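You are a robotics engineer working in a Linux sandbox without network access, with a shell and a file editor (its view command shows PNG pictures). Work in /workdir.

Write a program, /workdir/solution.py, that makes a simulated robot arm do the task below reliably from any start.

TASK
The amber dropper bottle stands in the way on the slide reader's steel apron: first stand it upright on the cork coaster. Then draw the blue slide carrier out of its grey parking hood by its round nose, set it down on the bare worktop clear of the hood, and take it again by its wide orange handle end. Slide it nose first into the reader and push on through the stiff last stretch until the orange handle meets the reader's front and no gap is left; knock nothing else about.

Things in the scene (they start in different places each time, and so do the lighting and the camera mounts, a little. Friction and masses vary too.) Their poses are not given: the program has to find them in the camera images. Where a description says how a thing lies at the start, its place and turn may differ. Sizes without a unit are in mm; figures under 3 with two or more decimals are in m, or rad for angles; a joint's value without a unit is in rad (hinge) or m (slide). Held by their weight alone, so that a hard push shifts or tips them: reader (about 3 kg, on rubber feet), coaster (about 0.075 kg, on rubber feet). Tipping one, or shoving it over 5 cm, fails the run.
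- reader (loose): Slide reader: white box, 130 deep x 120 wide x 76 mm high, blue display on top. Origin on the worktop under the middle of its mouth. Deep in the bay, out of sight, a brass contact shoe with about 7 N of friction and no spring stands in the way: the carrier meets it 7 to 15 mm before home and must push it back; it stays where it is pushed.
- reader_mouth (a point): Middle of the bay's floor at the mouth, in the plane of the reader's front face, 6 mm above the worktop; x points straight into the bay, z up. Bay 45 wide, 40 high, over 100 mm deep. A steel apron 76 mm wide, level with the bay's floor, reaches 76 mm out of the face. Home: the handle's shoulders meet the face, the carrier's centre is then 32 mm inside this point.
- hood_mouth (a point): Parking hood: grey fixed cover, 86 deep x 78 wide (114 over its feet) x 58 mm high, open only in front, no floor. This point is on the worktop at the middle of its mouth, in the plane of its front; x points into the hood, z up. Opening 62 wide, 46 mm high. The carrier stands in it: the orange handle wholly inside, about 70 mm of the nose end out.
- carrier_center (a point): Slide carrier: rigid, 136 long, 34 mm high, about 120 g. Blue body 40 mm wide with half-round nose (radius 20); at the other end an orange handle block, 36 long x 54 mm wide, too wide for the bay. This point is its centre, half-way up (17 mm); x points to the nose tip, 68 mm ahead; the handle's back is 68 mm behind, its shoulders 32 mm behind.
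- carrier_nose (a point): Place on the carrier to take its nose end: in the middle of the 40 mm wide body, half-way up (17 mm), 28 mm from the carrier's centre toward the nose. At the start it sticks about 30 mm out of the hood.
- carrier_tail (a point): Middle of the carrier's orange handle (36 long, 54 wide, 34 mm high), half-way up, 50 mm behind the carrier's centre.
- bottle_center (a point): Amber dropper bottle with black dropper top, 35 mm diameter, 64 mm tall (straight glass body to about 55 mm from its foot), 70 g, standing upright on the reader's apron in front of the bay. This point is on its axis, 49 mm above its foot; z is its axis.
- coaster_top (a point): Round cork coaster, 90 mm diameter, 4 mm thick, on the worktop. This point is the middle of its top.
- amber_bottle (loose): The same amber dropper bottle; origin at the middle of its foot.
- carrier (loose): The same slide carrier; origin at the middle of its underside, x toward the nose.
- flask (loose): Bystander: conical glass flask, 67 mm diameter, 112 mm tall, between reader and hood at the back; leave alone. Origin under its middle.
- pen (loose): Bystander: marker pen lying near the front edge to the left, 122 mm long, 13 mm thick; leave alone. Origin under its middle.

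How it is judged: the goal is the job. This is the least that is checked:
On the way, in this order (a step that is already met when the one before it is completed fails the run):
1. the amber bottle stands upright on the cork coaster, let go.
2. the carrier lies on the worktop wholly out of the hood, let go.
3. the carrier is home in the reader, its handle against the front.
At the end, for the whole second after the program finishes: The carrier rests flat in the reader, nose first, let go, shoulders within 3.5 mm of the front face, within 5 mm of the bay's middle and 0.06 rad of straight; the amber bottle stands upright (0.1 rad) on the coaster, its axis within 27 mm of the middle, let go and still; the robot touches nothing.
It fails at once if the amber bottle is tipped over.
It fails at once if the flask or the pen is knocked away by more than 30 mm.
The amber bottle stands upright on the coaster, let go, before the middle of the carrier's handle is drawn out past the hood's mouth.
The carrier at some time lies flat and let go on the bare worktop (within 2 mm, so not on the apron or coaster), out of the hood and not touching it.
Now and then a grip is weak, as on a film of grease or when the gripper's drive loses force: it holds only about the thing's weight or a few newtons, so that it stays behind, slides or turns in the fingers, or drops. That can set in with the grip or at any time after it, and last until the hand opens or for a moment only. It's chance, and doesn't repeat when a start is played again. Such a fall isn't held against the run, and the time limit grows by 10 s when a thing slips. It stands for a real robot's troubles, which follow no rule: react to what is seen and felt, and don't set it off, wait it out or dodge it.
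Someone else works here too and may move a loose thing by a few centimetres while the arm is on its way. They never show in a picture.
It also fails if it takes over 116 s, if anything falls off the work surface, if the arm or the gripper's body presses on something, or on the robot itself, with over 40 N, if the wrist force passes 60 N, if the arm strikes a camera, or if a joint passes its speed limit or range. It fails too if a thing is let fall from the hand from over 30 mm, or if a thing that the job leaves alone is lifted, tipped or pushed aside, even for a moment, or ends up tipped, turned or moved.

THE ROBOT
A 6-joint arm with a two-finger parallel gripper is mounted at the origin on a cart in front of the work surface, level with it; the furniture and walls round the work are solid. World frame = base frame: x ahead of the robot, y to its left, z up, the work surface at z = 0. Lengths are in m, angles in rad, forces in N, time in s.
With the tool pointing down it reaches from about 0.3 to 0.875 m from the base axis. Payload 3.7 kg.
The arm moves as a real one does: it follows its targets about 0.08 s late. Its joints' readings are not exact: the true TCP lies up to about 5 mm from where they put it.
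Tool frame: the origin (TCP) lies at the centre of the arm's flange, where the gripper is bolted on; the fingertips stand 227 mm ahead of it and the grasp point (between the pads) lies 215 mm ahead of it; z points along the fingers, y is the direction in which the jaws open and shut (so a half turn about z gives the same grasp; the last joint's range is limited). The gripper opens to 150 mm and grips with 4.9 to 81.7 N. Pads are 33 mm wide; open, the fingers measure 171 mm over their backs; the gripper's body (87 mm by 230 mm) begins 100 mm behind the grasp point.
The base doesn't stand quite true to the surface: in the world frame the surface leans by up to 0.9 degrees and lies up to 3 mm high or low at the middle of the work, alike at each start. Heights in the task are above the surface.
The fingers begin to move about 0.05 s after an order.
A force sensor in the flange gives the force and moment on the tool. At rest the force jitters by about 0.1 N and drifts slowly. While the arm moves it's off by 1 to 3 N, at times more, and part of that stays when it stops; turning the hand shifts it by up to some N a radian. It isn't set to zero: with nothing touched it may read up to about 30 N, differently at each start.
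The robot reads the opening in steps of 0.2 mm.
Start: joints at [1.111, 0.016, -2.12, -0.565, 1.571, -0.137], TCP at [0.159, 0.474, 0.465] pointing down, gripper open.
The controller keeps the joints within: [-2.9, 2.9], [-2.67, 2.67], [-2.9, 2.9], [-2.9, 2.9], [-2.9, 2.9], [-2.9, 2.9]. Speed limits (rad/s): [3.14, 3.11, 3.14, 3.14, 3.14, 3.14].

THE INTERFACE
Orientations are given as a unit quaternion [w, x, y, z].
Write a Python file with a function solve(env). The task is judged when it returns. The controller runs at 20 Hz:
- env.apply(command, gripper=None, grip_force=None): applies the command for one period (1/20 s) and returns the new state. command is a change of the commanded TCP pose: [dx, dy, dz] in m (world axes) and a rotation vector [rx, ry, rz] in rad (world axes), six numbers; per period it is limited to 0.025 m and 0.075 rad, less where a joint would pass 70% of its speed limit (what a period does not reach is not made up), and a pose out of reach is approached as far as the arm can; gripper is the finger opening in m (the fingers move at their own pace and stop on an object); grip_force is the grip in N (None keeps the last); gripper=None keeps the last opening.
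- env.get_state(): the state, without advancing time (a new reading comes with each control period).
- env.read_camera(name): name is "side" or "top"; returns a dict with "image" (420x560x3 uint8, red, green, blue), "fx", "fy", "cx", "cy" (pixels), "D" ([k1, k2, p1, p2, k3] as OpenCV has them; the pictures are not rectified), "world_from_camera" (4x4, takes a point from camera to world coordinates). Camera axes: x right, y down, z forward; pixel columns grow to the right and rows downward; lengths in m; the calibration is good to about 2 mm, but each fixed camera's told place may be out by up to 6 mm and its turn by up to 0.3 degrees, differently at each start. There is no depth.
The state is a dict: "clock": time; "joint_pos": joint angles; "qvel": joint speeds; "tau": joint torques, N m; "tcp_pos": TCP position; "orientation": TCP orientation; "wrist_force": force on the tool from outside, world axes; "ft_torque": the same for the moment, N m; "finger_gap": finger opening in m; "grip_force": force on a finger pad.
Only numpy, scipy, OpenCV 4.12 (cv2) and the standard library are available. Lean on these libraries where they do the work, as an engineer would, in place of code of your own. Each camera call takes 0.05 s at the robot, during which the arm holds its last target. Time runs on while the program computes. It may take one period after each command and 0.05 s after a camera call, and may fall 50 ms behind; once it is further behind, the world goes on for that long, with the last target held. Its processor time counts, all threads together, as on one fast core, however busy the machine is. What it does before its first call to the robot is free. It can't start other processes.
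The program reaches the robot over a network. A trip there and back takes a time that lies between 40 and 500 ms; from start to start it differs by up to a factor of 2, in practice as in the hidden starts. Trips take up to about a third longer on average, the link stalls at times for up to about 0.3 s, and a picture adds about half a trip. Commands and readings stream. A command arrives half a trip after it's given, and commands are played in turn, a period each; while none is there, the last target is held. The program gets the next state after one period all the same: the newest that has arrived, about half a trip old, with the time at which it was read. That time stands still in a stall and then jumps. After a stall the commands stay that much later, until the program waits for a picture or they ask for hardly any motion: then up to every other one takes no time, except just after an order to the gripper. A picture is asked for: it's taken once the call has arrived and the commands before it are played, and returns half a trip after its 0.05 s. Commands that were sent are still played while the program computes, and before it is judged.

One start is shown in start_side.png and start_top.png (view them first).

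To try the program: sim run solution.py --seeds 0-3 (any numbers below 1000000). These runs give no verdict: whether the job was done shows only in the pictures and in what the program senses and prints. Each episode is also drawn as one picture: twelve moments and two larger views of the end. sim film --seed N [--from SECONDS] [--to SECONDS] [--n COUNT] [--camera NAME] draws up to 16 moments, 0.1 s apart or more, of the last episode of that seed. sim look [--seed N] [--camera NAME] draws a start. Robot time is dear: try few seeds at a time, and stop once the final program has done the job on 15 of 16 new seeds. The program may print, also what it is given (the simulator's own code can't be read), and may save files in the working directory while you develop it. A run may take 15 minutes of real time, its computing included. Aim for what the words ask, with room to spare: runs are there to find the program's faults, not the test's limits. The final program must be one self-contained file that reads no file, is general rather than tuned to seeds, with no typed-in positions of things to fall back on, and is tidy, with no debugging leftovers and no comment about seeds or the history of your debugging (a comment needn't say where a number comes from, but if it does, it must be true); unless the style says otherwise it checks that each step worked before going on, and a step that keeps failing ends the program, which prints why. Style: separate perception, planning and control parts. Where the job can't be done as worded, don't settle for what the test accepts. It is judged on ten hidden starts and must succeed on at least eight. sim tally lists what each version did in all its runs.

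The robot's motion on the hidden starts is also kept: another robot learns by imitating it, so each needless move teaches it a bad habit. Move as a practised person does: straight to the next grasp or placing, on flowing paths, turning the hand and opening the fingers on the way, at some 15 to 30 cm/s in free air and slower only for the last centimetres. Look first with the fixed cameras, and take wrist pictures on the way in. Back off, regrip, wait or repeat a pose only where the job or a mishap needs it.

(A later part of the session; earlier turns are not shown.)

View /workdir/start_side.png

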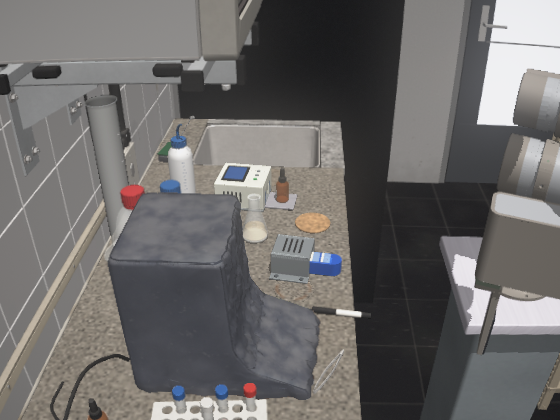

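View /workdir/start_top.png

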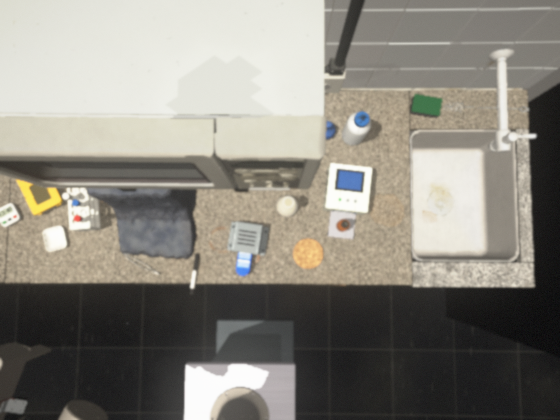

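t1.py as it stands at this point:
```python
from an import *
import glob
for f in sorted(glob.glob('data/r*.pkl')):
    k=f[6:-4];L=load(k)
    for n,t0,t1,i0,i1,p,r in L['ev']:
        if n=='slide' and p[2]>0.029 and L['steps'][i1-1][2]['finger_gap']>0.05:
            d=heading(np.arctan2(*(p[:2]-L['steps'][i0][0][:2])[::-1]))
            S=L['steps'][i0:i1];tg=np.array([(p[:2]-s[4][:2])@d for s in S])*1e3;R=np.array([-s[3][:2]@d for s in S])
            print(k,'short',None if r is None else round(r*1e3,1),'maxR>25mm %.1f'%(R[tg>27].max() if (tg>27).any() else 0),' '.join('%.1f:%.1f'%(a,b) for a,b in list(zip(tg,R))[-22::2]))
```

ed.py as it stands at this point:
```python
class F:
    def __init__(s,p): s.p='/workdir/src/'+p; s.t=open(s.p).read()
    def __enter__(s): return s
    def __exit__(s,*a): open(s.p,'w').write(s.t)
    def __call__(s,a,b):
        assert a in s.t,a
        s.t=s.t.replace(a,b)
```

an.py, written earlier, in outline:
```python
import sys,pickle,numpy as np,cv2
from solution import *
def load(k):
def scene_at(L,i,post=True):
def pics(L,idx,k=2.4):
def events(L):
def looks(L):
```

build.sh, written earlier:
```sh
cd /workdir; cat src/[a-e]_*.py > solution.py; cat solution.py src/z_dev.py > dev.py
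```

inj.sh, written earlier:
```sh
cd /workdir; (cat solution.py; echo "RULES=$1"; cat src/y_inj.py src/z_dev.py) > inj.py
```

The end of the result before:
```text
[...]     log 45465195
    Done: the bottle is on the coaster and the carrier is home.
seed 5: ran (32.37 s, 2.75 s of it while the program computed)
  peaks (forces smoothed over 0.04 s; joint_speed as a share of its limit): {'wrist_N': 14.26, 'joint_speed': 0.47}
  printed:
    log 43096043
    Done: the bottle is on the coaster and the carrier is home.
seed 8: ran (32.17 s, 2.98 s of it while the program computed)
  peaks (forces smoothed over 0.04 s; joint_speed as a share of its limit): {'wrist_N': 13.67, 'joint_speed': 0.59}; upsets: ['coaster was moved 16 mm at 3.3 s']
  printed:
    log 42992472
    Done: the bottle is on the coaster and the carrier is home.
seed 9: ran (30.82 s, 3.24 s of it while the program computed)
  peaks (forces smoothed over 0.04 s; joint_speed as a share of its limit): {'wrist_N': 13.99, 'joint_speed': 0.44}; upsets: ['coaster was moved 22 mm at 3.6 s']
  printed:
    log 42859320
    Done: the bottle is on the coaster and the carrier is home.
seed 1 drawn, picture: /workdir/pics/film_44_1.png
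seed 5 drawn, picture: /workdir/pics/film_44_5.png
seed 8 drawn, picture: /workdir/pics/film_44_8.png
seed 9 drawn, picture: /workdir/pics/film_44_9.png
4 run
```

```bash
cd /workdir && for k in 45465195 43096043; do python3 an.py $k; done; python3 t1.py | egrep "45465195|43096043|42992472|42859320"
```

View /workdir/pics/film_44_1.png

```text
follow      0.68- 4.47 [0:69] [ 517.9 -297.3  127.     7.4] Fmax [2.1 2.8 2.1] gap 66.0 grip 0.0 
look        4.47- 5.28 [69:69] [ 517.9 -297.3  127.     7.4] Fmax [0. 0. 0.] gap 66.0 grip 0.0 
follow      5.28- 6.59 [69:90] [ 522.6 -295.8   41.9    7.4] Fmax [ 1.9 -2.8  1.7] gap 66.0 grip 0.0 
take        6.59- 7.24 [90:103] [ 522.6 -295.8   41.9    7.4] Fmax [ 1.5 -2.4  0.6] gap 34.0 grip 15.0 
follow      7.24- 7.49 [103:108] [ 522.6 -295.8   55.9    7.4] Fmax [ 1.2 -2.2  0.7] gap 34.0 grip 15.0 
look        7.49- 7.89 [108:108] [ 522.6 -295.8   55.9    7.4] Fmax [0. 0. 0.] gap 34.0 grip 15.0 
follow      7.89- 8.78 [108:123] [ 532.4 -216.7   54.2    3.3] Fmax [ 1.6 -3.5 -1.3] gap 34.0 grip 15.0 
look        8.78- 9.18 [123:123] [ 532.4 -216.7   54.2    3.3] Fmax [0. 0. 0.] gap 34.0 grip 15.0 
follow      9.18-10.27 [123:142] [ 536.7 -142.6   41.5    1.5] Fmax [ 1.8 -3.7 -1.7] gap 34.2 grip 8.0 
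touch_down 10.27-10.87 [142:154] [ 536.7 -142.6   40.7    1.5] Fmax [-1.9  2.2  7.1] gap 34.2 grip 8.0 
release    10.87-11.07 [154:158] [ 536.7 -142.6   40.7    1.5] Fmax [-3.9  4.  15. ] gap 34.2 grip 8.1 
follow     11.07-12.32 [158:183] [464.   -3.5  86.4  -5.2] Fmax [-3.3  3.8 13.4] gap 75.9 grip 0.0 
look       12.32-13.12 [183:183] [464.   -3.5  86.4  -5.2] Fmax [0. 0. 0.] gap 75.9 grip 0.0 
follow     13.12-14.24 [183:202] [463.7  -3.7  21.3  -5.2] Fmax [ 0.8 -0.9  1.6] gap 75.9 grip 0.0 
take       14.24-14.94 [202:216] [463.7  -3.7  21.3  -5.2] Fmax [-1.2 -0.5  0.5] gap 40.0 grip 21.9 
follow     14.94-15.19 [216:221] [463.7  -3.7  25.3  -5.2] Fmax [-1.1 -0.2  0.4] gap 40.0 grip 21.9 
slide      15.19-16.24 [221:242] [380.1   0.   31.3  -5.2] Fmax [ 1.5 -1.1 -1.9] gap 40.0 grip 21.9 
look       16.24-16.65 [242:242] [380.1   0.   31.3  -5.2] Fmax [0. 0. 0.] gap 40.0 grip 21.9 
follow     16.65-18.72 [242:274] [ 417.7 -131.4   22.5 -136.1] Fmax [ 2.4 -4.6 -1.9] gap 40.0 grip 8.0 
touch_down 18.72-19.27 [274:285] [ 417.7 -131.4   22.2 -136.1] Fmax [-2.6  1.4  9.2] gap 40.0 grip 8.0 
release    19.27-19.47 [285:289] [ 417.7 -131.4   22.2 -136.1] Fmax [-4.   2.5 16.6] gap 40.0 grip 8.0 
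look       19.47-20.27 [289:289] [ 417.7 -131.4   22.2 -136.1] Fmax [0. 0. 0.] gap 40.0 grip 8.0 
follow     20.27-21.38 [289:308] [ 437.3 -213.3   20.8 -136. ] Fmax [-1.4  1.8  0.6] gap 75.9 grip 0.0 
take       21.38-21.93 [308:319] [ 437.3 -213.3   20.8 -136. ] Fmax [-0.7  1.4  1. ] gap 54.0 grip 22.5 
follow     21.93-23.18 [319:344] [ 412.1 -293.6   38.8 -243.3] Fmax [1.8 2.3 2.7] gap 54.0 grip 21.9 
look       23.18-23.59 [344:344] [ 412.1 -293.6   38.8 -243.3] Fmax [0. 0. 0.] gap 54.0 grip 21.9 
follow     23.59-24.75 [344:359] [ 428.3 -309.3   30.  -306.6] Fmax [ 2.5 -2.  -2. ] gap 54.0 grip 21.9 
look       24.75-25.55 [359:359] [ 428.3 -309.3   30.  -306.6] Fmax [0. 0. 0.] gap 54.0 grip 21.9 
slide      25.55-29.73 [359:432] [ 547.  -300.7   30.  -306.6] Fmax [-10.9  -0.9   3. ] gap 54.0 grip 22.0 0.00856043700624054
release    29.73-29.93 [432:436] [ 547.  -300.7   30.  -306.6] Fmax [-14.2   0.3   3.3] gap 54.0 grip 22.0 
follow     29.93-31.07 [436:459] [ 485.6 -267.   140.  -306.6] Fmax [-15.2  -2.9   3.5] gap 75.9 grip 0.0 
look       31.07-31.88 [459:459] [ 485.6 -267.   140.  -306.6] Fmax [0. 0. 0.] gap 75.9 grip 0.0 
1 t=5.3 2 reader [4.8 1.6 0.3] coaster [4.7 1.5] bottle [4.7 1.5] carrier [4.4 1.4 1.5] hand [-0.6 -0.2  0.5 -0.4]
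2 t=7.9 1 reader [-0.  -0.9  0. ] coaster [-0.1 -1. ] bottle(held) [-1.   0.1 -2.3  0.  -1.6] carrier [-0.1 -1.  -0. ] hand [ 0.1  0.2 -2.2 -0.2]
3 t=9.2 1 reader [ 0.5  0.2 -0.2] coaster [0.5 0.2] bottle(held) [ 0.7  0.  -0.2 -0.   1.9] carrier [ 0.6  0.2 -0. ] hand [-0.7 -0.1  0.8  0.7]
4 t=13.1 2 reader [-0.2 -0.2  0.6] coaster [-0.3 -0.2] bottle [1.4 0.9] carrier [-0.3 -0.2 -0. ] hand [ 0.4 -0.3  2.1 -0.9]
5 t=16.6 1 reader [-0.2 -0.2  0.4] coaster [-0.3 -0.2] bottle [-0.3 -0.1] carrier(held) [-0.3 -0.2 -1.8 -0.5 -2.1] hand [ 0.5 -0.1  0.3 -0.6]
6 t=20.3 2 reader [-0.2 -0.5  0.3] coaster [-0.3 -0.5] bottle [-0.2 -0.2] carrier [1.4 3.5 1.1] hand [-0.5  0.4  1.1 -0.5]
7 t=23.6 1 reader [-0.   0.2 -0.2] coaster [-0.   0.2] bottle [-0.   0.2] carrier(held) [ 0.4 -0.1  0.6  0.8  2.8] hand [-0.1 -0.2  2.3  0.1]
8 t=25.6 2 reader [ 0.1 -0.3 -0. ] coaster [ 0.1 -0.2] bottle [0. 0.] carrier(held) [ 0.9  0.2  2.   0.8 -6. ] hand [-0.1 -0.2  2.8 -1.4]
9 t=31.9 2 reader [0.  0.1 0.9] coaster [0.1 0. ] bottle [0.  0.1] carrier [-3.9 -0.  -0.7] hand [ 0.1 -0.5  1.8 -0.5]
final shoulders [-0.2  0.2 23.7] -1.584314114633223 bottle [1.7 1.8]
follow      0.68- 4.55 [0:70] [ 536.  -300.   127.   -22.4] Fmax [ 8.9 -6.   2.4] gap 66.0 grip 0.0 
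look        4.55- 5.35 [70:70] [ 536.  -300.   127.   -22.4] Fmax [0. 0. 0.] gap 66.0 grip 0.0 
follow      5.35- 6.55 [70:91] [ 537.3 -297.7   41.9  -22.4] Fmax [ 9.2 -5.5  1.5] gap 66.0 grip 0.0 
take        6.55- 7.20 [91:104] [ 537.3 -297.7   41.9  -22.4] Fmax [ 8.7 -5.8 -0.9] gap 33.8 grip 15.1 
follow      7.20- 7.45 [104:109] [ 537.3 -297.7   55.9  -22.4] Fmax [ 8.1 -5.6  0.4] gap 33.6 grip 15.0 
look        7.45- 7.84 [109:109] [ 537.3 -297.7   55.9  -22.4] Fmax [0. 0. 0.] gap 33.6 grip 15.0 
follow      7.84- 9.12 [109:132] [ 539.3 -179.4   41.5  -22.6] Fmax [ 9.1 -6.2 -1.6] gap 33.6 grip 15.0 
touch_down  9.12- 9.72 [132:144] [ 539.3 -179.4   40.8  -22.6] Fmax [-1.1 -1.3  6.6] gap 33.8 grip 8.0 
release     9.72- 9.92 [144:148] [ 539.3 -179.4   40.8  -22.6] Fmax [-3.4  1.1 14.6] gap 33.8 grip 8.1 
follow      9.92-11.07 [148:171] [481.1 -27.   86.5 -24.6] Fmax [-2.1 -2.2 10.7] gap 75.9 grip 0.0 
look       11.07-11.87 [171:171] [481.1 -27.   86.5 -24.6] Fmax [0. 0. 0.] gap 75.9 grip 0.0 
follow     11.87-12.94 [171:190] [480.5 -26.3  21.4 -24.6] Fmax [ 0.6 -1.7  2.1] gap 75.9 grip 0.0 
take       12.94-13.64 [190:204] [480.5 -26.3  21.4 -24.6] Fmax [-0.3 -1.6  0.6] gap 40.0 grip 21.9 
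follow     13.64-13.89 [204:209] [480.5 -26.3  25.4 -24.6] Fmax [ 0.3 -1.7  0.5] gap 40.0 grip 21.9 
slide      13.89-14.89 [209:229] [402.9  -8.2  31.4 -24.6] Fmax [ 1.2  1.2 -2.3] gap 40.0 grip 21.9 
look       14.89-15.29 [229:229] [402.9  -8.2  31.4 -24.6] Fmax [0. 0. 0.] gap 40.0 grip 21.9 
follow     15.29-17.35 [229:260] [ 424.  -119.9   22.5 -155.5] Fmax [ 9.2 -4.2 -2.5] gap 40.0 grip 21.9 
touch_down 17.35-17.90 [260:271] [ 424.  -119.9   22.3 -155.5] Fmax [-1.9  1.2  8.5] gap 40.0 grip 8.0 
release    17.90-18.10 [271:275] [ 424.  -119.9   22.3 -155.5] Fmax [-2.8  2.1 14.7] gap 40.0 grip 8.0 
look       18.10-18.89 [275:275] [ 424.  -119.9   22.3 -155.5] Fmax [0. 0. 0.] gap 40.0 grip 8.0 
follow     18.89-20.02 [275:294] [ 426.4 -204.3   21.2 -155.7] Fmax [1.1 3.  1.7] gap 75.9 grip 0.0 
take       20.02-20.57 [294:305] [ 426.4 -204.3   21.2 -155.7] Fmax [-1.1  1.2  1.2] gap 54.0 grip 22.0 
follow     20.57-21.82 [305:330] [ 393.2 -294.5   38.5 -264.1] Fmax [7.7 2.3 3.3] gap 54.0 grip 22.0 
look       21.82-22.23 [330:330] [ 393.2 -294.5   38.5 -264.1] Fmax [0. 0. 0.] gap 54.0 grip 22.0 
follow     22.23-23.63 [330:351] [ 438.8 -286.5   30.  -336.4] Fmax [ 9.9 -7.1 -1.3] gap 54.0 grip 22.0 
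look       23.63-24.43 [351:351] [ 438.8 -286.5   30.  -336.4] Fmax [0. 0. 0.] gap 54.0 grip 22.0 
slide      24.43-28.65 [351:420] [ 555.4 -312.8   30.  -336.4] Fmax [-10.2   3.2   1.9] gap 54.0 grip 22.0 0.009778173285657
release    28.65-28.85 [420:424] [ 555.4 -312.8   30.  -336.4] Fmax [-11.7   3.7   2.5] gap 54.0 grip 22.0 
follow     28.85-30.00 [424:447] [ 494.4 -278.5  140.  -336.4] Fmax [-10.7   2.9   2.5] gap 75.9 grip 0.0 
look       30.00-30.80 [447:447] [ 494.4 -278.5  140.  -336.4] Fmax [0. 0. 0.] gap 75.9 grip 0.0 
1 t=5.3 2 reader [1.3 2.4 0.2] coaster [1.3 2.3] bottle [1.4 2.4] carrier [1.3 2.1 1. ] hand [-0.2 -0.2  1.4 -0.6]
2 t=7.8 1 reader [ 0.3 -0.6 -0.1] coaster [ 0.3 -0.7] bottle(held) [ -1.1   0.1  -2.    0.  -13. ] carrier [ 0.2 -0.7  0.1] hand [-0.1  0.2 -1.5  0.1]
3 t=11.9 2 reader [-0.6  0.8  0.8] coaster [-0.6  0.7] bottle [ 2.4 -0.8] carrier [-0.6  0.6 -0.3] hand [ 0.4 -0.2  2.4 -1. ]
4 t=15.3 1 reader [-0.2  0.1  0.4] coaster [-0.2  0.1] bottle [-0.6  0.1] carrier(held) [ 0.9 -0.1 -0.9  0.1  1. ] hand [ 0.4 -0.2  1.4 -0.5]
5 t=18.9 2 reader [-0.4  0.   0.2] coaster [-0.4 -0. ] bottle [-0.3 -0. ] carrier [ 1.1  1.7 -1.2] hand [-0.   0.   1.2  0.3]
6 t=22.2 1 reader [0.  0.2 0. ] coaster [0.  0.2] bottle [-0.   0.1] carrier(held) [ 0.1 -0.   0.1  0.3 -4.4] hand [-0.2 -0.2  1.9  0.1]
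7 t=24.4 2 reader [0.1 0.  0.2] coaster [0. 0.] bottle [0. 0.] carrier(held) [-0.9 -0.1  0.2  0.   3.6] hand [ 0.   0.4  0.9 -1.1]
8 t=30.8 2 reader [ 0.6 -0.2  0.4] coaster [-0.1  0. ] bottle [-0.1  0.1] carrier [-1.1 -0.2  1.3] hand [ 0.3  0.4  1.8 -1. ]
final shoulders [ 1.  -0.4 23.9] 0.9844694328400294 bottle [ 2.7 -1.5]
42859320 short 8.3 maxR>25mm 1.1 10.6:7.3 8.9:7.1 7.7:7.0 7.0:7.1 6.4:7.3 5.9:7.1 5.4:7.2 4.9:7.8 4.4:7.4 3.9:7.9 3.6:9.6
42992472 short 9.7 maxR>25mm 1.7 13.8:8.2 11.9:7.8 9.9:8.1 8.2:7.9 6.9:8.3 6.0:8.1 5.5:8.0 5.0:8.1 4.5:8.0 4.0:8.3 3.8:10.1
43096043 short 9.8 maxR>25mm 1.3 14.5:7.6 12.5:7.8 10.6:7.6 8.8:7.4 7.5:7.2 6.6:7.1 6.1:7.4 5.6:7.3 5.1:7.0 4.6:7.3 4.4:9.7
45465195 short 8.6 maxR>25mm 1.1 10.9:7.9 9.3:7.5 8.1:7.6 7.4:7.2 6.9:7.2 6.4:7.3 5.9:7.3 5.4:7.6 4.9:7.6 4.4:8.0 4.4:9.9
```

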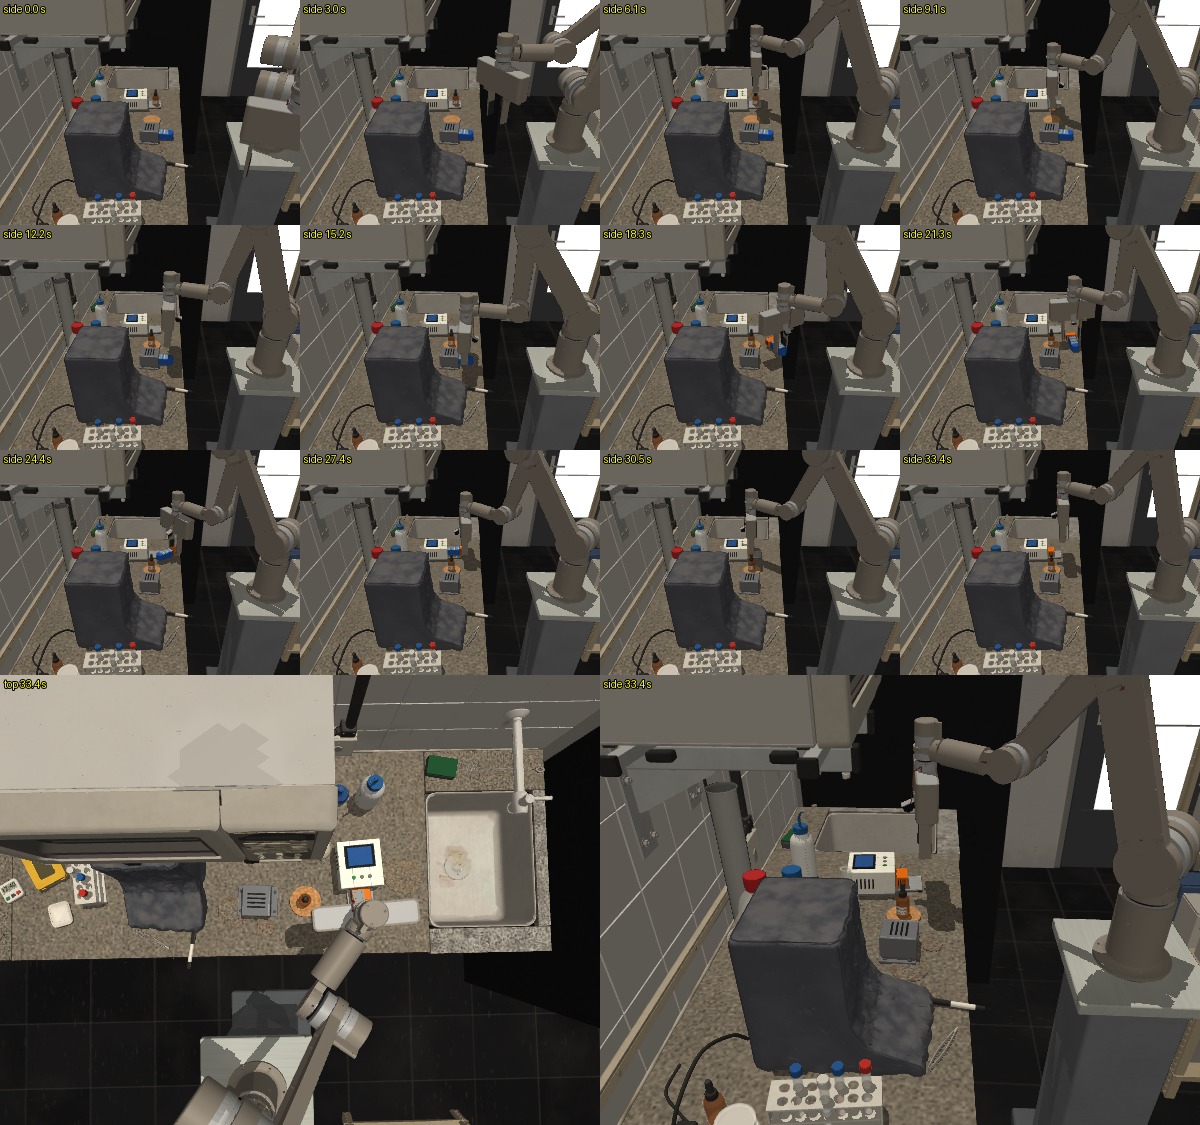

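```bash
cd /workdir && python3 - <<'E'
from ed import F
with F('d_ctrl.py') as r:
    r('0.007 * PERIOD * self.fresh','0.005 * PERIOD * self.fresh')
    r('self.force()[2] > 2.5','self.force()[2] > 2.0')
E
sh build.sh; sh inj.sh "{'42859320':(.054,18,15,.001,5),'45465195':(.035,20,12,.001,5),'43096043':(.040,45,400,None,4.9),'42992472':(.054,75,400,.0004,4.9)}"; sim run inj.py --seeds 1,5,8,9
```

```text
seed 1: ran (37.95 s, 3.64 s of it while the program computed)
  peaks (forces smoothed over 0.04 s; joint_speed as a share of its limit): {'wrist_N': 17.16, 'joint_speed': 0.44}
  printed:
    log 45465195
    inject at 8.8
    carry: the grip has lost its force
    move_bottle: the bottle is slipping in the fingers
    unpark_carrier: the carrier is slipping in the fingers
    Done: the bottle is on the coaster and the carrier is home.
seed 5: ran (34.37 s, 3.3 s of it while the program computed)
  peaks (forces smoothed over 0.04 s; joint_speed as a share of its limit): {'wrist_N': 11.89, 'joint_speed': 0.5}
  printed:
    log 43096043
    inject at 16.5333
    carry: the grip has lost its force
    unpark_carrier: the carrier is slipping in the fingers
    Done: the bottle is on the coaster and the carrier is home.
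seed 8: ran (39.09 s, 4.19 s of it while the program computed)
  peaks (forces smoothed over 0.04 s; joint_speed as a share of its limit): {'wrist_N': 28.09, 'joint_speed': 0.59}; upsets: ['coaster was moved 16 mm at 3.7 s']
  printed:
    log 42992472
    inject at 27.5
    load_carrier: a gap is left between the handle and the reader
    load_carrier: there is no room for the hand at the carrier
    load_carrier: there is no room for the hand at the carrier
    load_carrier: there is no room for the hand at the carrier
    load_carrier: there is no room for the hand at the carrier
    Stopped: load_carrier did not work in 5 tries.
seed 9: ran (37.33 s, 4.79 s of it while the program computed)
  peaks (forces smoothed over 0.04 s; joint_speed as a share of its limit): {'wrist_N': 42.25, 'joint_speed': 0.49}; upsets: ['coaster was moved 22 mm at 3.6 s']
  printed:
    log 42859320
    inject at 20.25
    carry: the grip has lost its force
    load_carrier: the carrier is slipping in the fingers
    Done: the bottle is on the coaster and the carrier is home.
seed 1 drawn, picture: /workdir/pics/film_48_1.png
seed 5 drawn, picture: /workdir/pics/film_48_5.png
seed 8 drawn, picture: /workdir/pics/film_48_8.png
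seed 9 drawn, picture: /workdir/pics/film_48_9.png
4 run
```

```bash
cd /workdir && python3 an.py 42859320 | sed -n '25,70p'; echo; python3 an.py 45465195 | sed -n '5,32p;44,70p'; echo; python3 an.py 42992472 | sed -n '26,80p'
```

```text
follow     21.07-23.00 [329:343] [ 417.4 -314.7   39.6 -169.6] Fmax [-1.1 -3.6  2.4] gap 50.1 grip 0.0 
touch_down 23.00-23.25 [343:348] [ 417.4 -314.7   46.  -169.6] Fmax [-6.3  6.4 43. ] gap 34.3 grip 21.6 
release    23.25-23.45 [348:352] [ 417.4 -314.7   46.  -169.6] Fmax [-7.3  7.6 41.3] gap 34.3 grip 0.0 
look       23.45-23.97 [352:352] [ 417.4 -314.7   46.  -169.6] Fmax [0. 0. 0.] gap 34.3 grip 0.0 
follow     23.97-25.17 [352:364] [ 420.6 -315.1   70.7 -218.8] Fmax [-1.1  1.2 -2.1] gap 75.9 grip 0.0 
look       25.17-25.68 [364:364] [ 420.6 -315.1   70.7 -218.8] Fmax [0. 0. 0.] gap 75.9 grip 0.0 
follow     25.68-26.71 [364:381] [ 420.6 -315.2   20.6 -218.9] Fmax [ 1.1 -2.3  1.1] gap 75.9 grip 0.0 
take       26.71-27.16 [381:390] [ 420.6 -315.2   20.6 -218.9] Fmax [-0.3 -2.3  0.5] gap 54.2 grip 21.9 
follow     27.16-27.41 [390:395] [ 420.6 -315.2   34.6 -218.9] Fmax [-0.7 -2.  -1.7] gap 54.2 grip 21.9 
look       27.41-27.67 [395:395] [ 420.6 -315.2   34.6 -218.9] Fmax [0. 0. 0.] gap 54.2 grip 21.9 
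follow     27.67-29.31 [395:420] [ 441.3 -298.    30.  -313.6] Fmax [-3.  -6.1 -2.4] gap 54.2 grip 21.9 
look       29.31-29.83 [420:420] [ 441.3 -298.    30.  -313.6] Fmax [0. 0. 0.] gap 54.2 grip 21.9 
slide      29.83-33.92 [420:489] [ 559.3 -297.2   30.  -313.6] Fmax [-10.6   1.7   1.6] gap 54.2 grip 22.0 0.009158158342049583
release    33.92-34.12 [489:493] [ 559.3 -297.2   30.  -313.6] Fmax [-13.6   0.9   2. ] gap 54.3 grip 3.4 
follow     34.12-35.27 [493:516] [ 497.5 -264.3  140.  -313.6] Fmax [ 1.4  1.  -1.5] gap 75.9 grip 0.0 
look       35.27-35.79 [516:516] [ 497.5 -264.3  140.  -313.6] Fmax [0. 0. 0.] gap 75.9 grip 0.0 
1 t=5.0 2 reader [-4.8 -0.  -1.2] coaster [-23.7 -10.8] bottle [-4.8  0. ] carrier [-4.4 -0.1 -0.7] hand [ 0.6  0.   0.8 -1.1]
2 t=7.3 1 reader [-0.2 -0.8 -0.1] coaster [-0.2 -0.9] bottle(held) [-1.4  0.1 -2.1  0.  -3.7] carrier [-0.3 -0.9 -0.8] hand [ 0.3  0.2 -2.1 -0.3]
3 t=11.3 2 reader [-0.7  0.6  0.8] coaster [-0.8  0.8] bottle [ 0.9 -0.7] carrier [-0.9  0.7  0.2] hand [ 0.7  0.1  2.  -1.3]
4 t=14.6 1 reader [-0.3  0.1  0.3] coaster [-0.4  0. ] bottle [-0.3 -0. ] carrier(held) [ 0.2 -0.1 -0.6 -0.1 -6.6] hand [ 0.6 -0.1  0.2 -1.2]
5 t=17.9 2 reader [-0.1  0.1  0.1] coaster [-0.   0.1] bottle [-0. -0.] carrier [ 0.1  0.8 -1.4] hand [-0.2 -0.   0.9  0.2]
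6 t=21.1 2 reader [ 0.5 -0.5  0.2] coaster [ 0.5 -0.5] bottle [ 0.5 -0.5] carrier(held) [  0.5   0.5 -18.1   3.3  16.4] hand [-0.2  0.6  1.4  1.5]
7 t=24.0 2 reader [-0.  -0.1 -0.1] coaster [-0. -0.] bottle [-0.  -0.1] carrier [  28.5  -11.5 -492.1] hand [-0.1  0.4  3.5  0.9]
8 t=25.7 2 reader [ 0.1 -0.1  0. ] coaster [ 0.1 -0. ] bottle [ 0.1 -0.1] carrier [ 0.  -0.1 -0.9] hand [-0.3  0.4  1.   1.1]
9 t=27.7 1 reader [ 0.1 -0.  -0.1] coaster [ 0.1 -0. ] bottle [ 0.1 -0. ] carrier(held) [ 1.2  0.  -4.2  1.9 -3.6] hand [-0.1  0.2 -1.8  0.2]
10 t=29.8 2 reader [-0.1  0.1 -0.1] coaster [-0.1  0.2] bottle [-0.1  0.1] carrier(held) [ 0.7 -0.1  0.1  0.8  6.2] hand [ 0.5 -0.2  0.7 -0.5]
11 t=35.8 2 reader [ 0.1 -0.1  1.7] coaster [-0.   0.1] bottle [-0.   0.1] carrier [-2.7 -0.3  0.6] hand [ 0.8 -0.3  1.5 -0.4]
final shoulders [ 0.  -0.2 24.2] -1.1085698713340086 bottle [ 1.8 -1.9]

follow      7.51- 7.76 [103:108] [ 522.6 -295.8   55.9    7.4] Fmax [ 1.2 -2.5  1. ] gap 34.0 grip 15.0 
look        7.76- 8.17 [108:108] [ 522.6 -295.8   55.9    7.4] Fmax [0. 0. 0.] gap 34.0 grip 15.0 
follow      8.17- 9.20 [108:125] [ 532.5 -215.6   54.1    3.3] Fmax [ 2.3 -4.  -1.3] gap 34.9 grip 0.0 
follow      9.20- 9.65 [125:134] [ 532.5 -215.6   37.     3.3] Fmax [ 1.6 -2.6  1.2] gap 35.0 grip 0.0 
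release     9.65- 9.85 [134:138] [ 532.5 -215.6   37.     3.3] Fmax [-2.3 -2.5 18. ] gap 33.8 grip 8.0 
look        9.85-10.66 [138:138] [ 532.5 -215.6   37.     3.3] Fmax [0. 0. 0.] gap 33.8 grip 8.0 
follow     10.66-11.07 [138:142] [ 531.6 -215.7   36.1    7.4] Fmax [ 1.9 -2.5  0.4] gap 66.0 grip 0.0 
take       11.07-11.72 [142:155] [ 531.6 -215.7   36.1    7.4] Fmax [ 2.  -2.7  1. ] gap 33.8 grip 15.0 
follow     11.72-11.97 [155:160] [ 531.6 -215.7   50.1    7.4] Fmax [ 1.7 -2.1  2.1] gap 33.8 grip 15.0 
look       11.97-12.37 [160:160] [ 531.6 -215.7   50.1    7.4] Fmax [0. 0. 0.] gap 33.8 grip 15.0 
follow     12.37-13.46 [160:179] [ 536.7 -142.9   41.5    1.5] Fmax [ 1.8 -4.8  1. ] gap 34.0 grip 8.0 
touch_down 13.46-14.56 [179:201] [ 536.7 -142.9   36.     1.5] Fmax [-0.8 -1.1  1.2] gap 34.0 grip 8.0 
release    14.56-14.76 [201:205] [ 536.7 -142.9   36.     1.5] Fmax [-0.6 -0.7  1. ] gap 34.0 grip 8.0 
follow     14.76-16.01 [205:230] [463.7  -3.8  86.5  -5.2] Fmax [-2.4 -2.6 -2.3] gap 75.9 grip 0.0 
look       16.01-16.82 [230:230] [463.7  -3.8  86.5  -5.2] Fmax [0. 0. 0.] gap 75.9 grip 0.0 
follow     16.82-18.09 [230:249] [463.5  -3.9  21.4  -5.2] Fmax [-0.9 -1.3  1.3] gap 75.9 grip 0.0 
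take       18.09-18.79 [249:263] [463.5  -3.9  21.4  -5.2] Fmax [-0.7 -1.9  1.1] gap 40.0 grip 21.9 
follow     18.79-19.04 [263:268] [463.5  -3.9  25.4  -5.2] Fmax [-0.6 -1.4  0.9] gap 40.0 grip 8.5 
slide      19.04-20.09 [268:289] [379.9  -0.2  31.4  -5.2] Fmax [ 1.6  0.9 -2.4] gap 40.0 grip 8.3 
look       20.09-20.90 [289:289] [379.9  -0.2  31.4  -5.2] Fmax [0. 0. 0.] gap 40.0 grip 8.3 
follow     20.90-23.43 [289:323] [ 417.5    1.2   29.3 -136.1] Fmax [ 2.5 -2.6 -2.9] gap 40.0 grip 8.0 
touch_down 23.43-23.62 [323:327] [ 417.5    1.2   31.1 -136.1] Fmax [-4.9  0.7 17.3] gap 40.0 grip 8.0 
release    23.62-23.82 [327:331] [ 417.5    1.2   31.1 -136.1] Fmax [-3.7 -0.5 14.5] gap 40.0 grip 8.0 
look       23.82-24.62 [331:331] [ 417.5    1.2   31.1 -136.1] Fmax [0. 0. 0.] gap 40.0 grip 8.0 
follow     24.62-25.75 [331:350] [ 437.5  -81.7   20.5 -136.1] Fmax [ 1.3  1.5 -1.3] gap 75.9 grip 0.0 
take       25.75-26.30 [350:361] [ 437.5  -81.7   20.5 -136.1] Fmax [-0.4  0.6  1.1] gap 54.2 grip 21.9 
follow     26.30-27.90 [361:393] [ 398.4 -283.5   38.9 -262.7] Fmax [ 1.3 -2.5  3.6] gap 54.2 grip 21.9 
look       27.90-28.31 [393:393] [ 398.4 -283.5   38.9 -262.7] Fmax [0. 0. 0.] gap 54.2 grip 21.9 
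6 t=20.9 2 reader [-0.1 -0.5  0.8] coaster [-0.2 -0.6] bottle [-0.2 -0.1] carrier(held) [  0.1  -0.4  -7.9   2.8 -34.4] hand [ 0.6  0.2  0.4 -0.8]
7 t=24.6 2 reader [-0.3 -0.1  0.4] coaster [-0.4 -0.2] bottle [-0.4 -0. ] carrier [1.6 3.  0.5] hand [-0.3  0.4  1.2 -0.3]
8 t=28.3 1 reader [-0.   0.2 -0.2] coaster [-0.   0.2] bottle [-0.   0.2] carrier(held) [ 0.3 -0.1  1.4  0.4  1.9] hand [-0.2 -0.3  3.  -0. ]
9 t=30.3 2 reader [ 0.1 -0.3  0. ] coaster [ 0.1 -0.3] bottle [ 0.  -0.1] carrier(held) [ 0.9  0.4 -0.2  1.2 -1.1] hand [-0.1 -0.   1.  -1.1]
10 t=36.4 2 reader [0.  0.1 1. ] coaster [0.1 0.1] bottle [0.1 0.1] carrier [-3.7 -0.2  0.5] hand [-0.  -0.6  2.1 -0.4]
final shoulders [-0.7  0.  23.6] -0.5069153706731555 bottle [1.2 1.8]

take       21.74-22.19 [329:338] [ 418.5 -156.4   20.9 -164.8] Fmax [-0.4  1.7  0.7] gap 54.0 grip 22.0 
follow     22.19-23.44 [338:363] [ 399.3 -286.4   38.2 -262.7] Fmax [-1.4  3.6 -2.5] gap 54.0 grip 22.0 
look       23.44-23.69 [363:363] [ 399.3 -286.4   38.2 -262.7] Fmax [0. 0. 0.] gap 54.0 grip 22.0 
follow     23.69-24.97 [363:381] [ 446.3 -295.5   30.  -313.8] Fmax [-1.6  5.4 -2.2] gap 54.0 grip 22.0 
look       24.97-25.46 [381:381] [ 446.3 -295.5   30.  -313.8] Fmax [0. 0. 0.] gap 54.0 grip 22.0 
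slide      25.46-30.65 [381:472] [ 571.1 -294.9   30.  -313.9] Fmax [-1.  -1.1 -1.6] gap 54.3 grip 0.1 
release    30.65-30.85 [472:476] [ 571.1 -294.9   30.  -313.9] Fmax [-6.3 -4.4  5.8] gap 55.0 grip 1.9 
follow     30.85-32.00 [476:499] [ 508.9 -262.8  140.  -313.9] Fmax [-4.1 -4.1  2.4] gap 75.9 grip 0.0 
look       32.00-32.50 [499:499] [ 508.9 -262.8  140.  -313.9] Fmax [0. 0. 0.] gap 75.9 grip 0.0 
follow     32.50-33.43 [499:514] [ 573.9 -294.9   77.  -313.8] Fmax [-10.9   2.8  12.9] gap 75.9 grip 6.6 
look       33.43-33.93 [514:514] [ 573.9 -294.9   77.  -313.8] Fmax [0. 0. 0.] gap 75.9 grip 6.6 
follow     33.93-34.70 [514:525] [ 574.1 -294.9   77.  -313.8] Fmax [-17.8   4.1  15.1] gap 75.9 grip 8.7 
look       34.70-35.20 [525:525] [ 574.1 -294.9   77.  -313.8] Fmax [0. 0. 0.] gap 75.9 grip 8.7 
follow     35.20-35.88 [525:536] [ 574.2 -294.9   77.  -313.8] Fmax [-19.9   5.5  19.7] gap 75.9 grip 9.5 
look       35.88-36.39 [536:536] [ 574.2 -294.9   77.  -313.8] Fmax [0. 0. 0.] gap 75.9 grip 9.5 
follow     36.39-37.11 [536:547] [ 574.3 -294.9   77.  -313.8] Fmax [-19.9   7.2  19.8] gap 75.9 grip 9.6 
look       37.11-37.61 [547:547] [ 574.3 -294.9   77.  -313.8] Fmax [0. 0. 0.] gap 75.9 grip 9.6 
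1 t=5.2 2 reader [1.9 5.7 0.5] coaster [11.1 18.5] bottle [2.1 5.8] carrier [1.8 5.3 0.6] hand [-0.3 -0.7  1.5  0.1]
2 t=7.5 1 reader [ 0.3 -0.5 -0. ] coaster [ 0.2 -0.6] bottle(held) [-0.6  0.1 -1.7  0.  -1.6] carrier [ 0.2 -0.5  0.8] hand [-0.1  0.1 -1.   0.1]
3 t=8.8 1 reader [ 0.2  0.5 -0.2] coaster [0.2 0.5] bottle(held) [ 0.3 -0.   1.1  0.   2.5] carrier [0.2 0.5 0.4] hand [-0.3 -0.2  1.3  0.3]
4 t=12.6 2 reader [-0.2  0.7  0.3] coaster [-0.2  0.6] bottle [ 1.9 -0.9] carrier [-0.3  0.7  0.9] hand [ 0.1  0.   1.6 -1. ]
5 t=15.8 1 reader [-0.3  0.   0.5] coaster [-0.4  0. ] bottle [-0.1 -0.1] carrier(held) [ 0.1 -0.1 -1.1 -0.1 -2.7] hand [ 0.8 -0.2  0.9 -0.7]
6 t=17.8 1 reader [-0.1  0.   0.2] coaster [-0.2  0.1] bottle [-0.2 -0. ] carrier(held) [-0.1 -0.2 -0.8 -1.1 16.9] hand [ 0.  -0.2  1.3 -0.3]
7 t=20.4 2 reader [0.1 0.  0.2] coaster [ 0.1 -0. ] bottle [ 0.1 -0.3] carrier [ 1.5  1.5 -3.3] hand [-1.1  0.4  1.1 -0.2]
8 t=23.7 1 reader [-0.2  0.5 -0.3] coaster [-0.   0.4] bottle [-0.   0.3] carrier(held) [ 0.9 -0.2  2.4  0.1 -6. ] hand [-0.1 -0.4  3.5 -0.2]
9 t=25.5 2 reader [ 0.1  0.1 -0. ] coaster [0.  0.2] bottle [0. 0.] carrier(held) [-0.7 -0.1 -0.1  0.3  0.3] hand [-0.   0.2  0.4 -0.8]
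10 t=32.5 2 reader [-0.2 -0.  -0.1] coaster [-0.1  0.1] bottle [-0.1  0. ] carrier [2.6 0.  0.9] hand [ 0.4 -0.2  1.4 -1. ]
11 t=33.9 2 reader [ 0.3  0.3 -0.1] coaster [0.1 0.1] bottle [0.1 0.1] carrier [0.1 0.  0. ] hand [-0.7 -0.7  0.2 -0.2]
12 t=35.2 2 reader [ 0.4  0.1 -0.5] coaster [0.  0.1] bottle [0.  0.1] carrier [0.1 0.  0. ] hand [-0.6 -0.6  1.8 -0.3]
13 t=36.4 2 reader [ 0.3  0.1 -0.4] coaster [-0.   0.1] bottle [0.  0.1] carrier [0.1 0.  0. ] hand [-0.6 -0.4  2.2 -0.5]
14 t=37.6 2 reader [ 0.2  0.  -0.5] coaster [-0.   0.1] bottle [0. 0.] carrier [0.1 0.  0. ] hand [-0.5 -0.2  2.1 -0.4]
final shoulders [10.  -0.5 24.4] 2.629171644529027 bottle [ 2.6 -2.5]
```

```bash
cd /workdir && python3 - <<'E'
from an import *
L=load('42859320');steps(L,318,352)
L=load('42992472');steps(L,400,478,4)
l=L['looks'][10]
out=[]
sc=scene_at(L,10)
for p in sc.pictures:
    c=p.project(sc['reader'][:3]).astype(int);o=c-35;k=12
    im=cv2.resize(l['shots'][p.name]['image'][o[1]:o[1]+70,o[0]:o[0]+70],None,fx=k,fy=k,interpolation=cv2.INTER_CUBIC)
    for cc in sc.bodies(['reader','carrier']):
        cv2.polylines(im,[cv2.convexHull((((p.project(cc)-o+.5)*k-.5)*16).astype(np.int32))],True,(255,0,255),1,cv2.LINE_AA,4)
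    out.append(im)
cv2.imwrite('v.png',np.hstack(out)[...,::-1])
E
```

View /workdir/v.png

```text
318 20.05 [ 425.3 -302.3   36.2 -168. ] [ 8.9 11.3 -4.5] [ 0.8  0.8 -0.5] [-8.2 -1.7  8.2] 34.0 54.0 22.0
319 20.10 [ 423.6 -304.5   36.4 -174.8] [ 9.2 10.9 -1.8] [ 0.4  0.3 -0.3] [-9.2 -1.   6.8] 34.0 54.0 22.0
320 20.15 [ 422.2 -306.4   36.7 -181.5] [ 8.9  9.9 -0.2] [ 0.5 -0.   0.2] [-11.2   0.3   8.9] 34.0 54.0 22.0
321 20.20 [ 421.  -308.2   36.9 -188.3] [8.1 8.7 0.4] [ 0.4 -0.4  0.4] [-13.4   0.9   8. ] 34.0 54.0 22.0
322 20.25 [ 420.  -309.7   37.1 -195. ] [6.9 7.7 0.4] [-0.2 -1.2  0.2] [-12.2  -0.1   6.6] 34.0 54.0 22.0
323 20.30 [ 419.3 -310.9   37.3 -201.8] [5.6 6.7 0.1] [-0.1 -1.1 -0.4] [-10.6   4.3   6.2] 34.0 54.0 22.0
324 20.35 [ 418.8 -311.9   37.6 -208.4] [ 4.4  5.7 -0.2] [ 0.  -1.5 -0.3] [-11.1   4.3   5.3] 34.0 54.0 22.0
325 20.40 [ 418.5 -312.7   37.8 -214.4] [ 3.2  4.7 -0.3] [-0.6 -1.1  0.5] [-9.5  5.2  3.8] 34.0 54.0 5.3
326 20.45 [ 418.3 -313.2   37.9 -218.6] [ 2.2  3.9 -0.4] [ 0.4 -2.3  1.3] [-2.9  3.4  3.2] 34.0 54.2 0.0
327 20.50 [ 418.2 -313.5   38.  -221. ] [ 1.3  3.  -0.3] [ 0.2 -2.9  1.1] [-3.2  4.3  2. ] 34.0 54.7 0.0
328 20.55 [ 418.2 -313.6   38.  -221.9] [ 0.5  2.2 -0.2] [-0.6 -2.5  0.6] [-5.2  6.7  2.5] 34.0 54.9 0.4
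329 22.35 [ 418.2 -313.6   39.4 -221.9] [-0.2 -0.  -0.8] [-0.2 -3.1  0.5] [-1.9  6.6  1.8] 34.0 55.0 0.3
330 22.40 [ 418.2 -313.6   43.9 -221.6] [-0.2 -0.  -5.3] [-0.4 -3.1  0.5] [-2.2  5.9  1.7] 34.0 55.0 0.3
331 22.45 [ 418.1 -313.7   49.7 -219.7] [ -0.2  -0.  -11.1] [-0.2 -3.1  0.6] [-1.9  4.7  2.3] 34.0 55.0 0.3
332 22.50 [ 418.1 -313.7   53.3 -215.4] [ -0.1  -0.1 -14.5] [-0.3 -2.8 -0.1] [0.5 4.6 4. ] 34.0 55.0 0.3
333 22.55 [ 418.  -313.7   54.2 -209.2] [ -0.    0.  -14.4] [-0.1 -3.6  0.2] [-3.4  3.   2.9] 34.0 55.0 0.1
334 22.60 [ 417.9 -313.8   54.2 -202.4] [ -0.4   0.6 -12.2] [-0.1 -3.1 -0.7] [-2.4  4.  -1. ] 34.0 55.0 0.0
335 22.65 [ 417.8 -313.9   54.2 -195.7] [-0.4  0.7 -7.5] [-0.6 -3.  -0.2] [-0.7  5.7  0.3] 34.0 55.0 0.0
336 22.70 [ 417.7 -313.9   54.2 -188.9] [ 0.5  0.1 -2. ] [-1.1 -3.6  1. ] [-2.6  3.8  0.7] 34.0 55.0 0.0
337 22.75 [ 417.6 -314.    54.2 -182.2] [ 1.5 -0.8  2. ] [-0.3 -3.3  2.4] [-2.9  2.6  3.4] 34.0 55.0 0.0
338 22.80 [ 417.6 -314.    53.3 -176. ] [ 1.9 -1.1  4.2] [-1.  -3.2  1.7] [-4.1  1.   1.3] 34.0 55.0 0.0
339 22.85 [ 417.5 -314.1   49.9 -171.7] [ 1.7 -0.9  7.5] [-0.9 -2.5  1.2] [-1.7  6.1  4.2] 34.0 55.0 0.0
340 22.90 [ 417.4 -314.4   44.6 -169.9] [ 1.6 -0.7 12.7] [-1.  -1.2  0.4] [-2.9  4.2  5.8] 34.0 55.0 0.0
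341 22.95 [ 417.4 -314.6   40.8 -169.6] [ 1.6 -0.5 16.5] [-0.2 -0.8  0.5] [-3.6  1.8  5.9] 34.0 54.7 0.0
342 23.00 [ 417.4 -314.7   39.6 -169.6] [ 1.6 -0.5 17. ] [-0.2 -0.3  1.4] [-1.2  5.2  6.7] 34.0 50.1 0.0
343 23.05 [ 417.4 -314.7   39.4 -169.6] [ 2.  -1.1 15.6] [ 0.  -0.4  1.4] [-5.5  2.8  6.4] 34.0 42.7 0.0
344 23.10 [ 417.4 -314.7   39.1 -169.6] [ 2.3 -1.6 12.2] [-0.  -0.5  1.5] [-8.4  0.9  6.6] 34.0 37.0 0.0
345 23.15 [ 417.4 -314.7   38.9 -169.6] [ 1.7 -1.3  7.6] [-0.4 -0.1  0.3] [-5.4  1.3  7.6] 34.0 35.0 0.0
346 23.20 [ 417.4 -314.7   38.6 -169.6] [ 3.6 -3.3  7.3] [-4.6  3.8 36.4] [123.4 167.6  11.6] 34.0 34.7 18.3
347 23.25 [ 417.4 -314.7   46.  -169.6] [ 4.2 -4.2 -0. ] [-6.3  6.4 43. ] [170.8 218.6   8.1] 34.0 34.3 21.6
348 23.30 [ 417.4 -314.7   46.  -169.6] [ 4.2 -4.2  0. ] [-7.3  7.6 41.3] [198.2 244.8   5.9] 76.0 34.2 20.8
349 23.35 [ 417.4 -314.7   46.  -169.6] [ 4.2 -4.3  0. ] [-7.3  7.5 38.6] [186.4 238.    5.3] 76.0 34.2 19.6
350 23.40 [ 417.4 -314.7   46.  -169.6] [ 4.1 -4.1  0.1] [ 1.5 -0.6 21.1] [-28.2  -3.    5.4] 76.0 34.2 10.8
351 23.45 [ 417.4 -314.7   46.  -169.6] [ 2.3 -2.4  0.4] [-0.5  0.7 -0.9] [-2.5  9.   6.8] 76.0 34.3 0.0
400 27.10 [ 487.1 -295.2   30.  -313.9] [-10.3   0.2   0.7] [-0.4 -0.6 -0. ] [-4.1  3.1  9.4] 34.0 54.0 22.0
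404 27.30 [ 503.7 -295.1   30.  -313.9] [-17.4   0.2   0.6] [ 0.1  0.3 -1.2] [-2.2  8.   8.8] 34.0 54.0 22.0
408 27.50 [ 521.7 -295.1   30.  -313.9] [-18.9   0.1   0.7] [-0.   0.4  0.3] [-4.2  2.   7.6] 34.0 54.0 22.0
412 27.70 [ 539.1 -295.    30.  -313.9] [-18.3   0.2   0.6] [-0.7 -0.3  0.1] [-6.1  0.6  7.6] 34.0 54.0 4.9
416 27.90 [ 547.2 -295.    30.  -313.9] [-8.7  0.   0.9] [-0.1 -0.4  1.3] [-2.7 -5.9  8.8] 34.0 54.3 0.0
420 28.10 [ 551.7 -295.    30.  -313.9] [-4.9  0.2  0.6] [-0.4 -0.6  1. ] [-8.2 -1.7  7.2] 34.0 54.3 0.1
424 28.30 [ 555.8 -295.    30.  -313.9] [-4.7  0.1  0.6] [-0.4 -0.1  0.8] [-4.3 -3.5  8.7] 34.0 54.3 0.0
428 28.50 [ 559.4 -294.9   30.  -313.9] [-4.1  0.1  0.6] [-0.3 -0.4  0.8] [-4.  -1.5  7.8] 34.0 54.3 0.0
432 28.70 [ 561.4 -294.9   30.  -313.9] [-2.4  0.2  0.6] [-0.4 -0.2  0.8] [-7.7 -1.1  8.4] 34.0 54.3 0.1
436 28.90 [ 562.4 -294.9   30.  -313.9] [-1.4  0.2  0.6] [-0.6 -0.6  0.7] [-7.4  2.2  7.7] 34.0 54.3 0.1
440 29.10 [ 563.4 -294.9   30.  -313.9] [-1.4  0.2  0.6] [-0.7 -0.4  0.8] [-10.5   0.8   8.4] 34.0 54.3 0.1
444 29.30 [ 564.4 -294.9   30.  -313.9] [-1.3  0.2  0.6] [-0.5 -0.4  0.6] [-8.8  1.6  7.3] 34.0 54.3 0.1
448 29.50 [ 565.4 -294.9   30.  -313.9] [-1.3  0.2  0.6] [-0.9 -0.8  0.6] [-9.1  2.4  7. ] 34.0 54.3 0.1
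452 29.70 [ 566.4 -294.9   30.  -313.9] [-1.3  0.2  0.6] [-0.3 -0.8  1.1] [-8.4  1.9  7.5] 34.0 54.3 0.1
456 29.90 [ 567.4 -294.9   30.  -313.9] [-1.3  0.2  0.6] [-0.7 -1.   1.1] [-8.1  1.3  7. ] 34.0 54.3 0.1
460 30.10 [ 568.4 -294.9   30.  -313.9] [-1.3  0.2  0.6] [-0.6 -0.7  1.2] [-8.6  0.7  6.1] 34.0 54.3 0.1
464 30.30 [ 569.4 -294.9   30.  -313.9] [-1.3  0.2  0.6] [-0.9 -0.9  1.2] [-11.5   0.8   7.5] 34.0 54.3 0.1
468 30.50 [ 570.4 -294.9   30.  -313.9] [-1.3  0.2  0.6] [-0.1 -0.6  0.9] [-6.8  2.2  7.7] 34.0 54.3 0.1
472 30.70 [ 571.1 -294.9   30.  -313.9] [-1.   0.2  0.6] [ 0.  -0.2  0.5] [-8.6  0.5  9.3] 76.0 54.3 0.1
476 30.90 [ 571.1 -294.9   30.3 -313.9] [-0.8 -0.3  0.3] [-3.9 -4.1  0.9] [-75.6  77.6  16.9] 76.0 60.4 2.0
```

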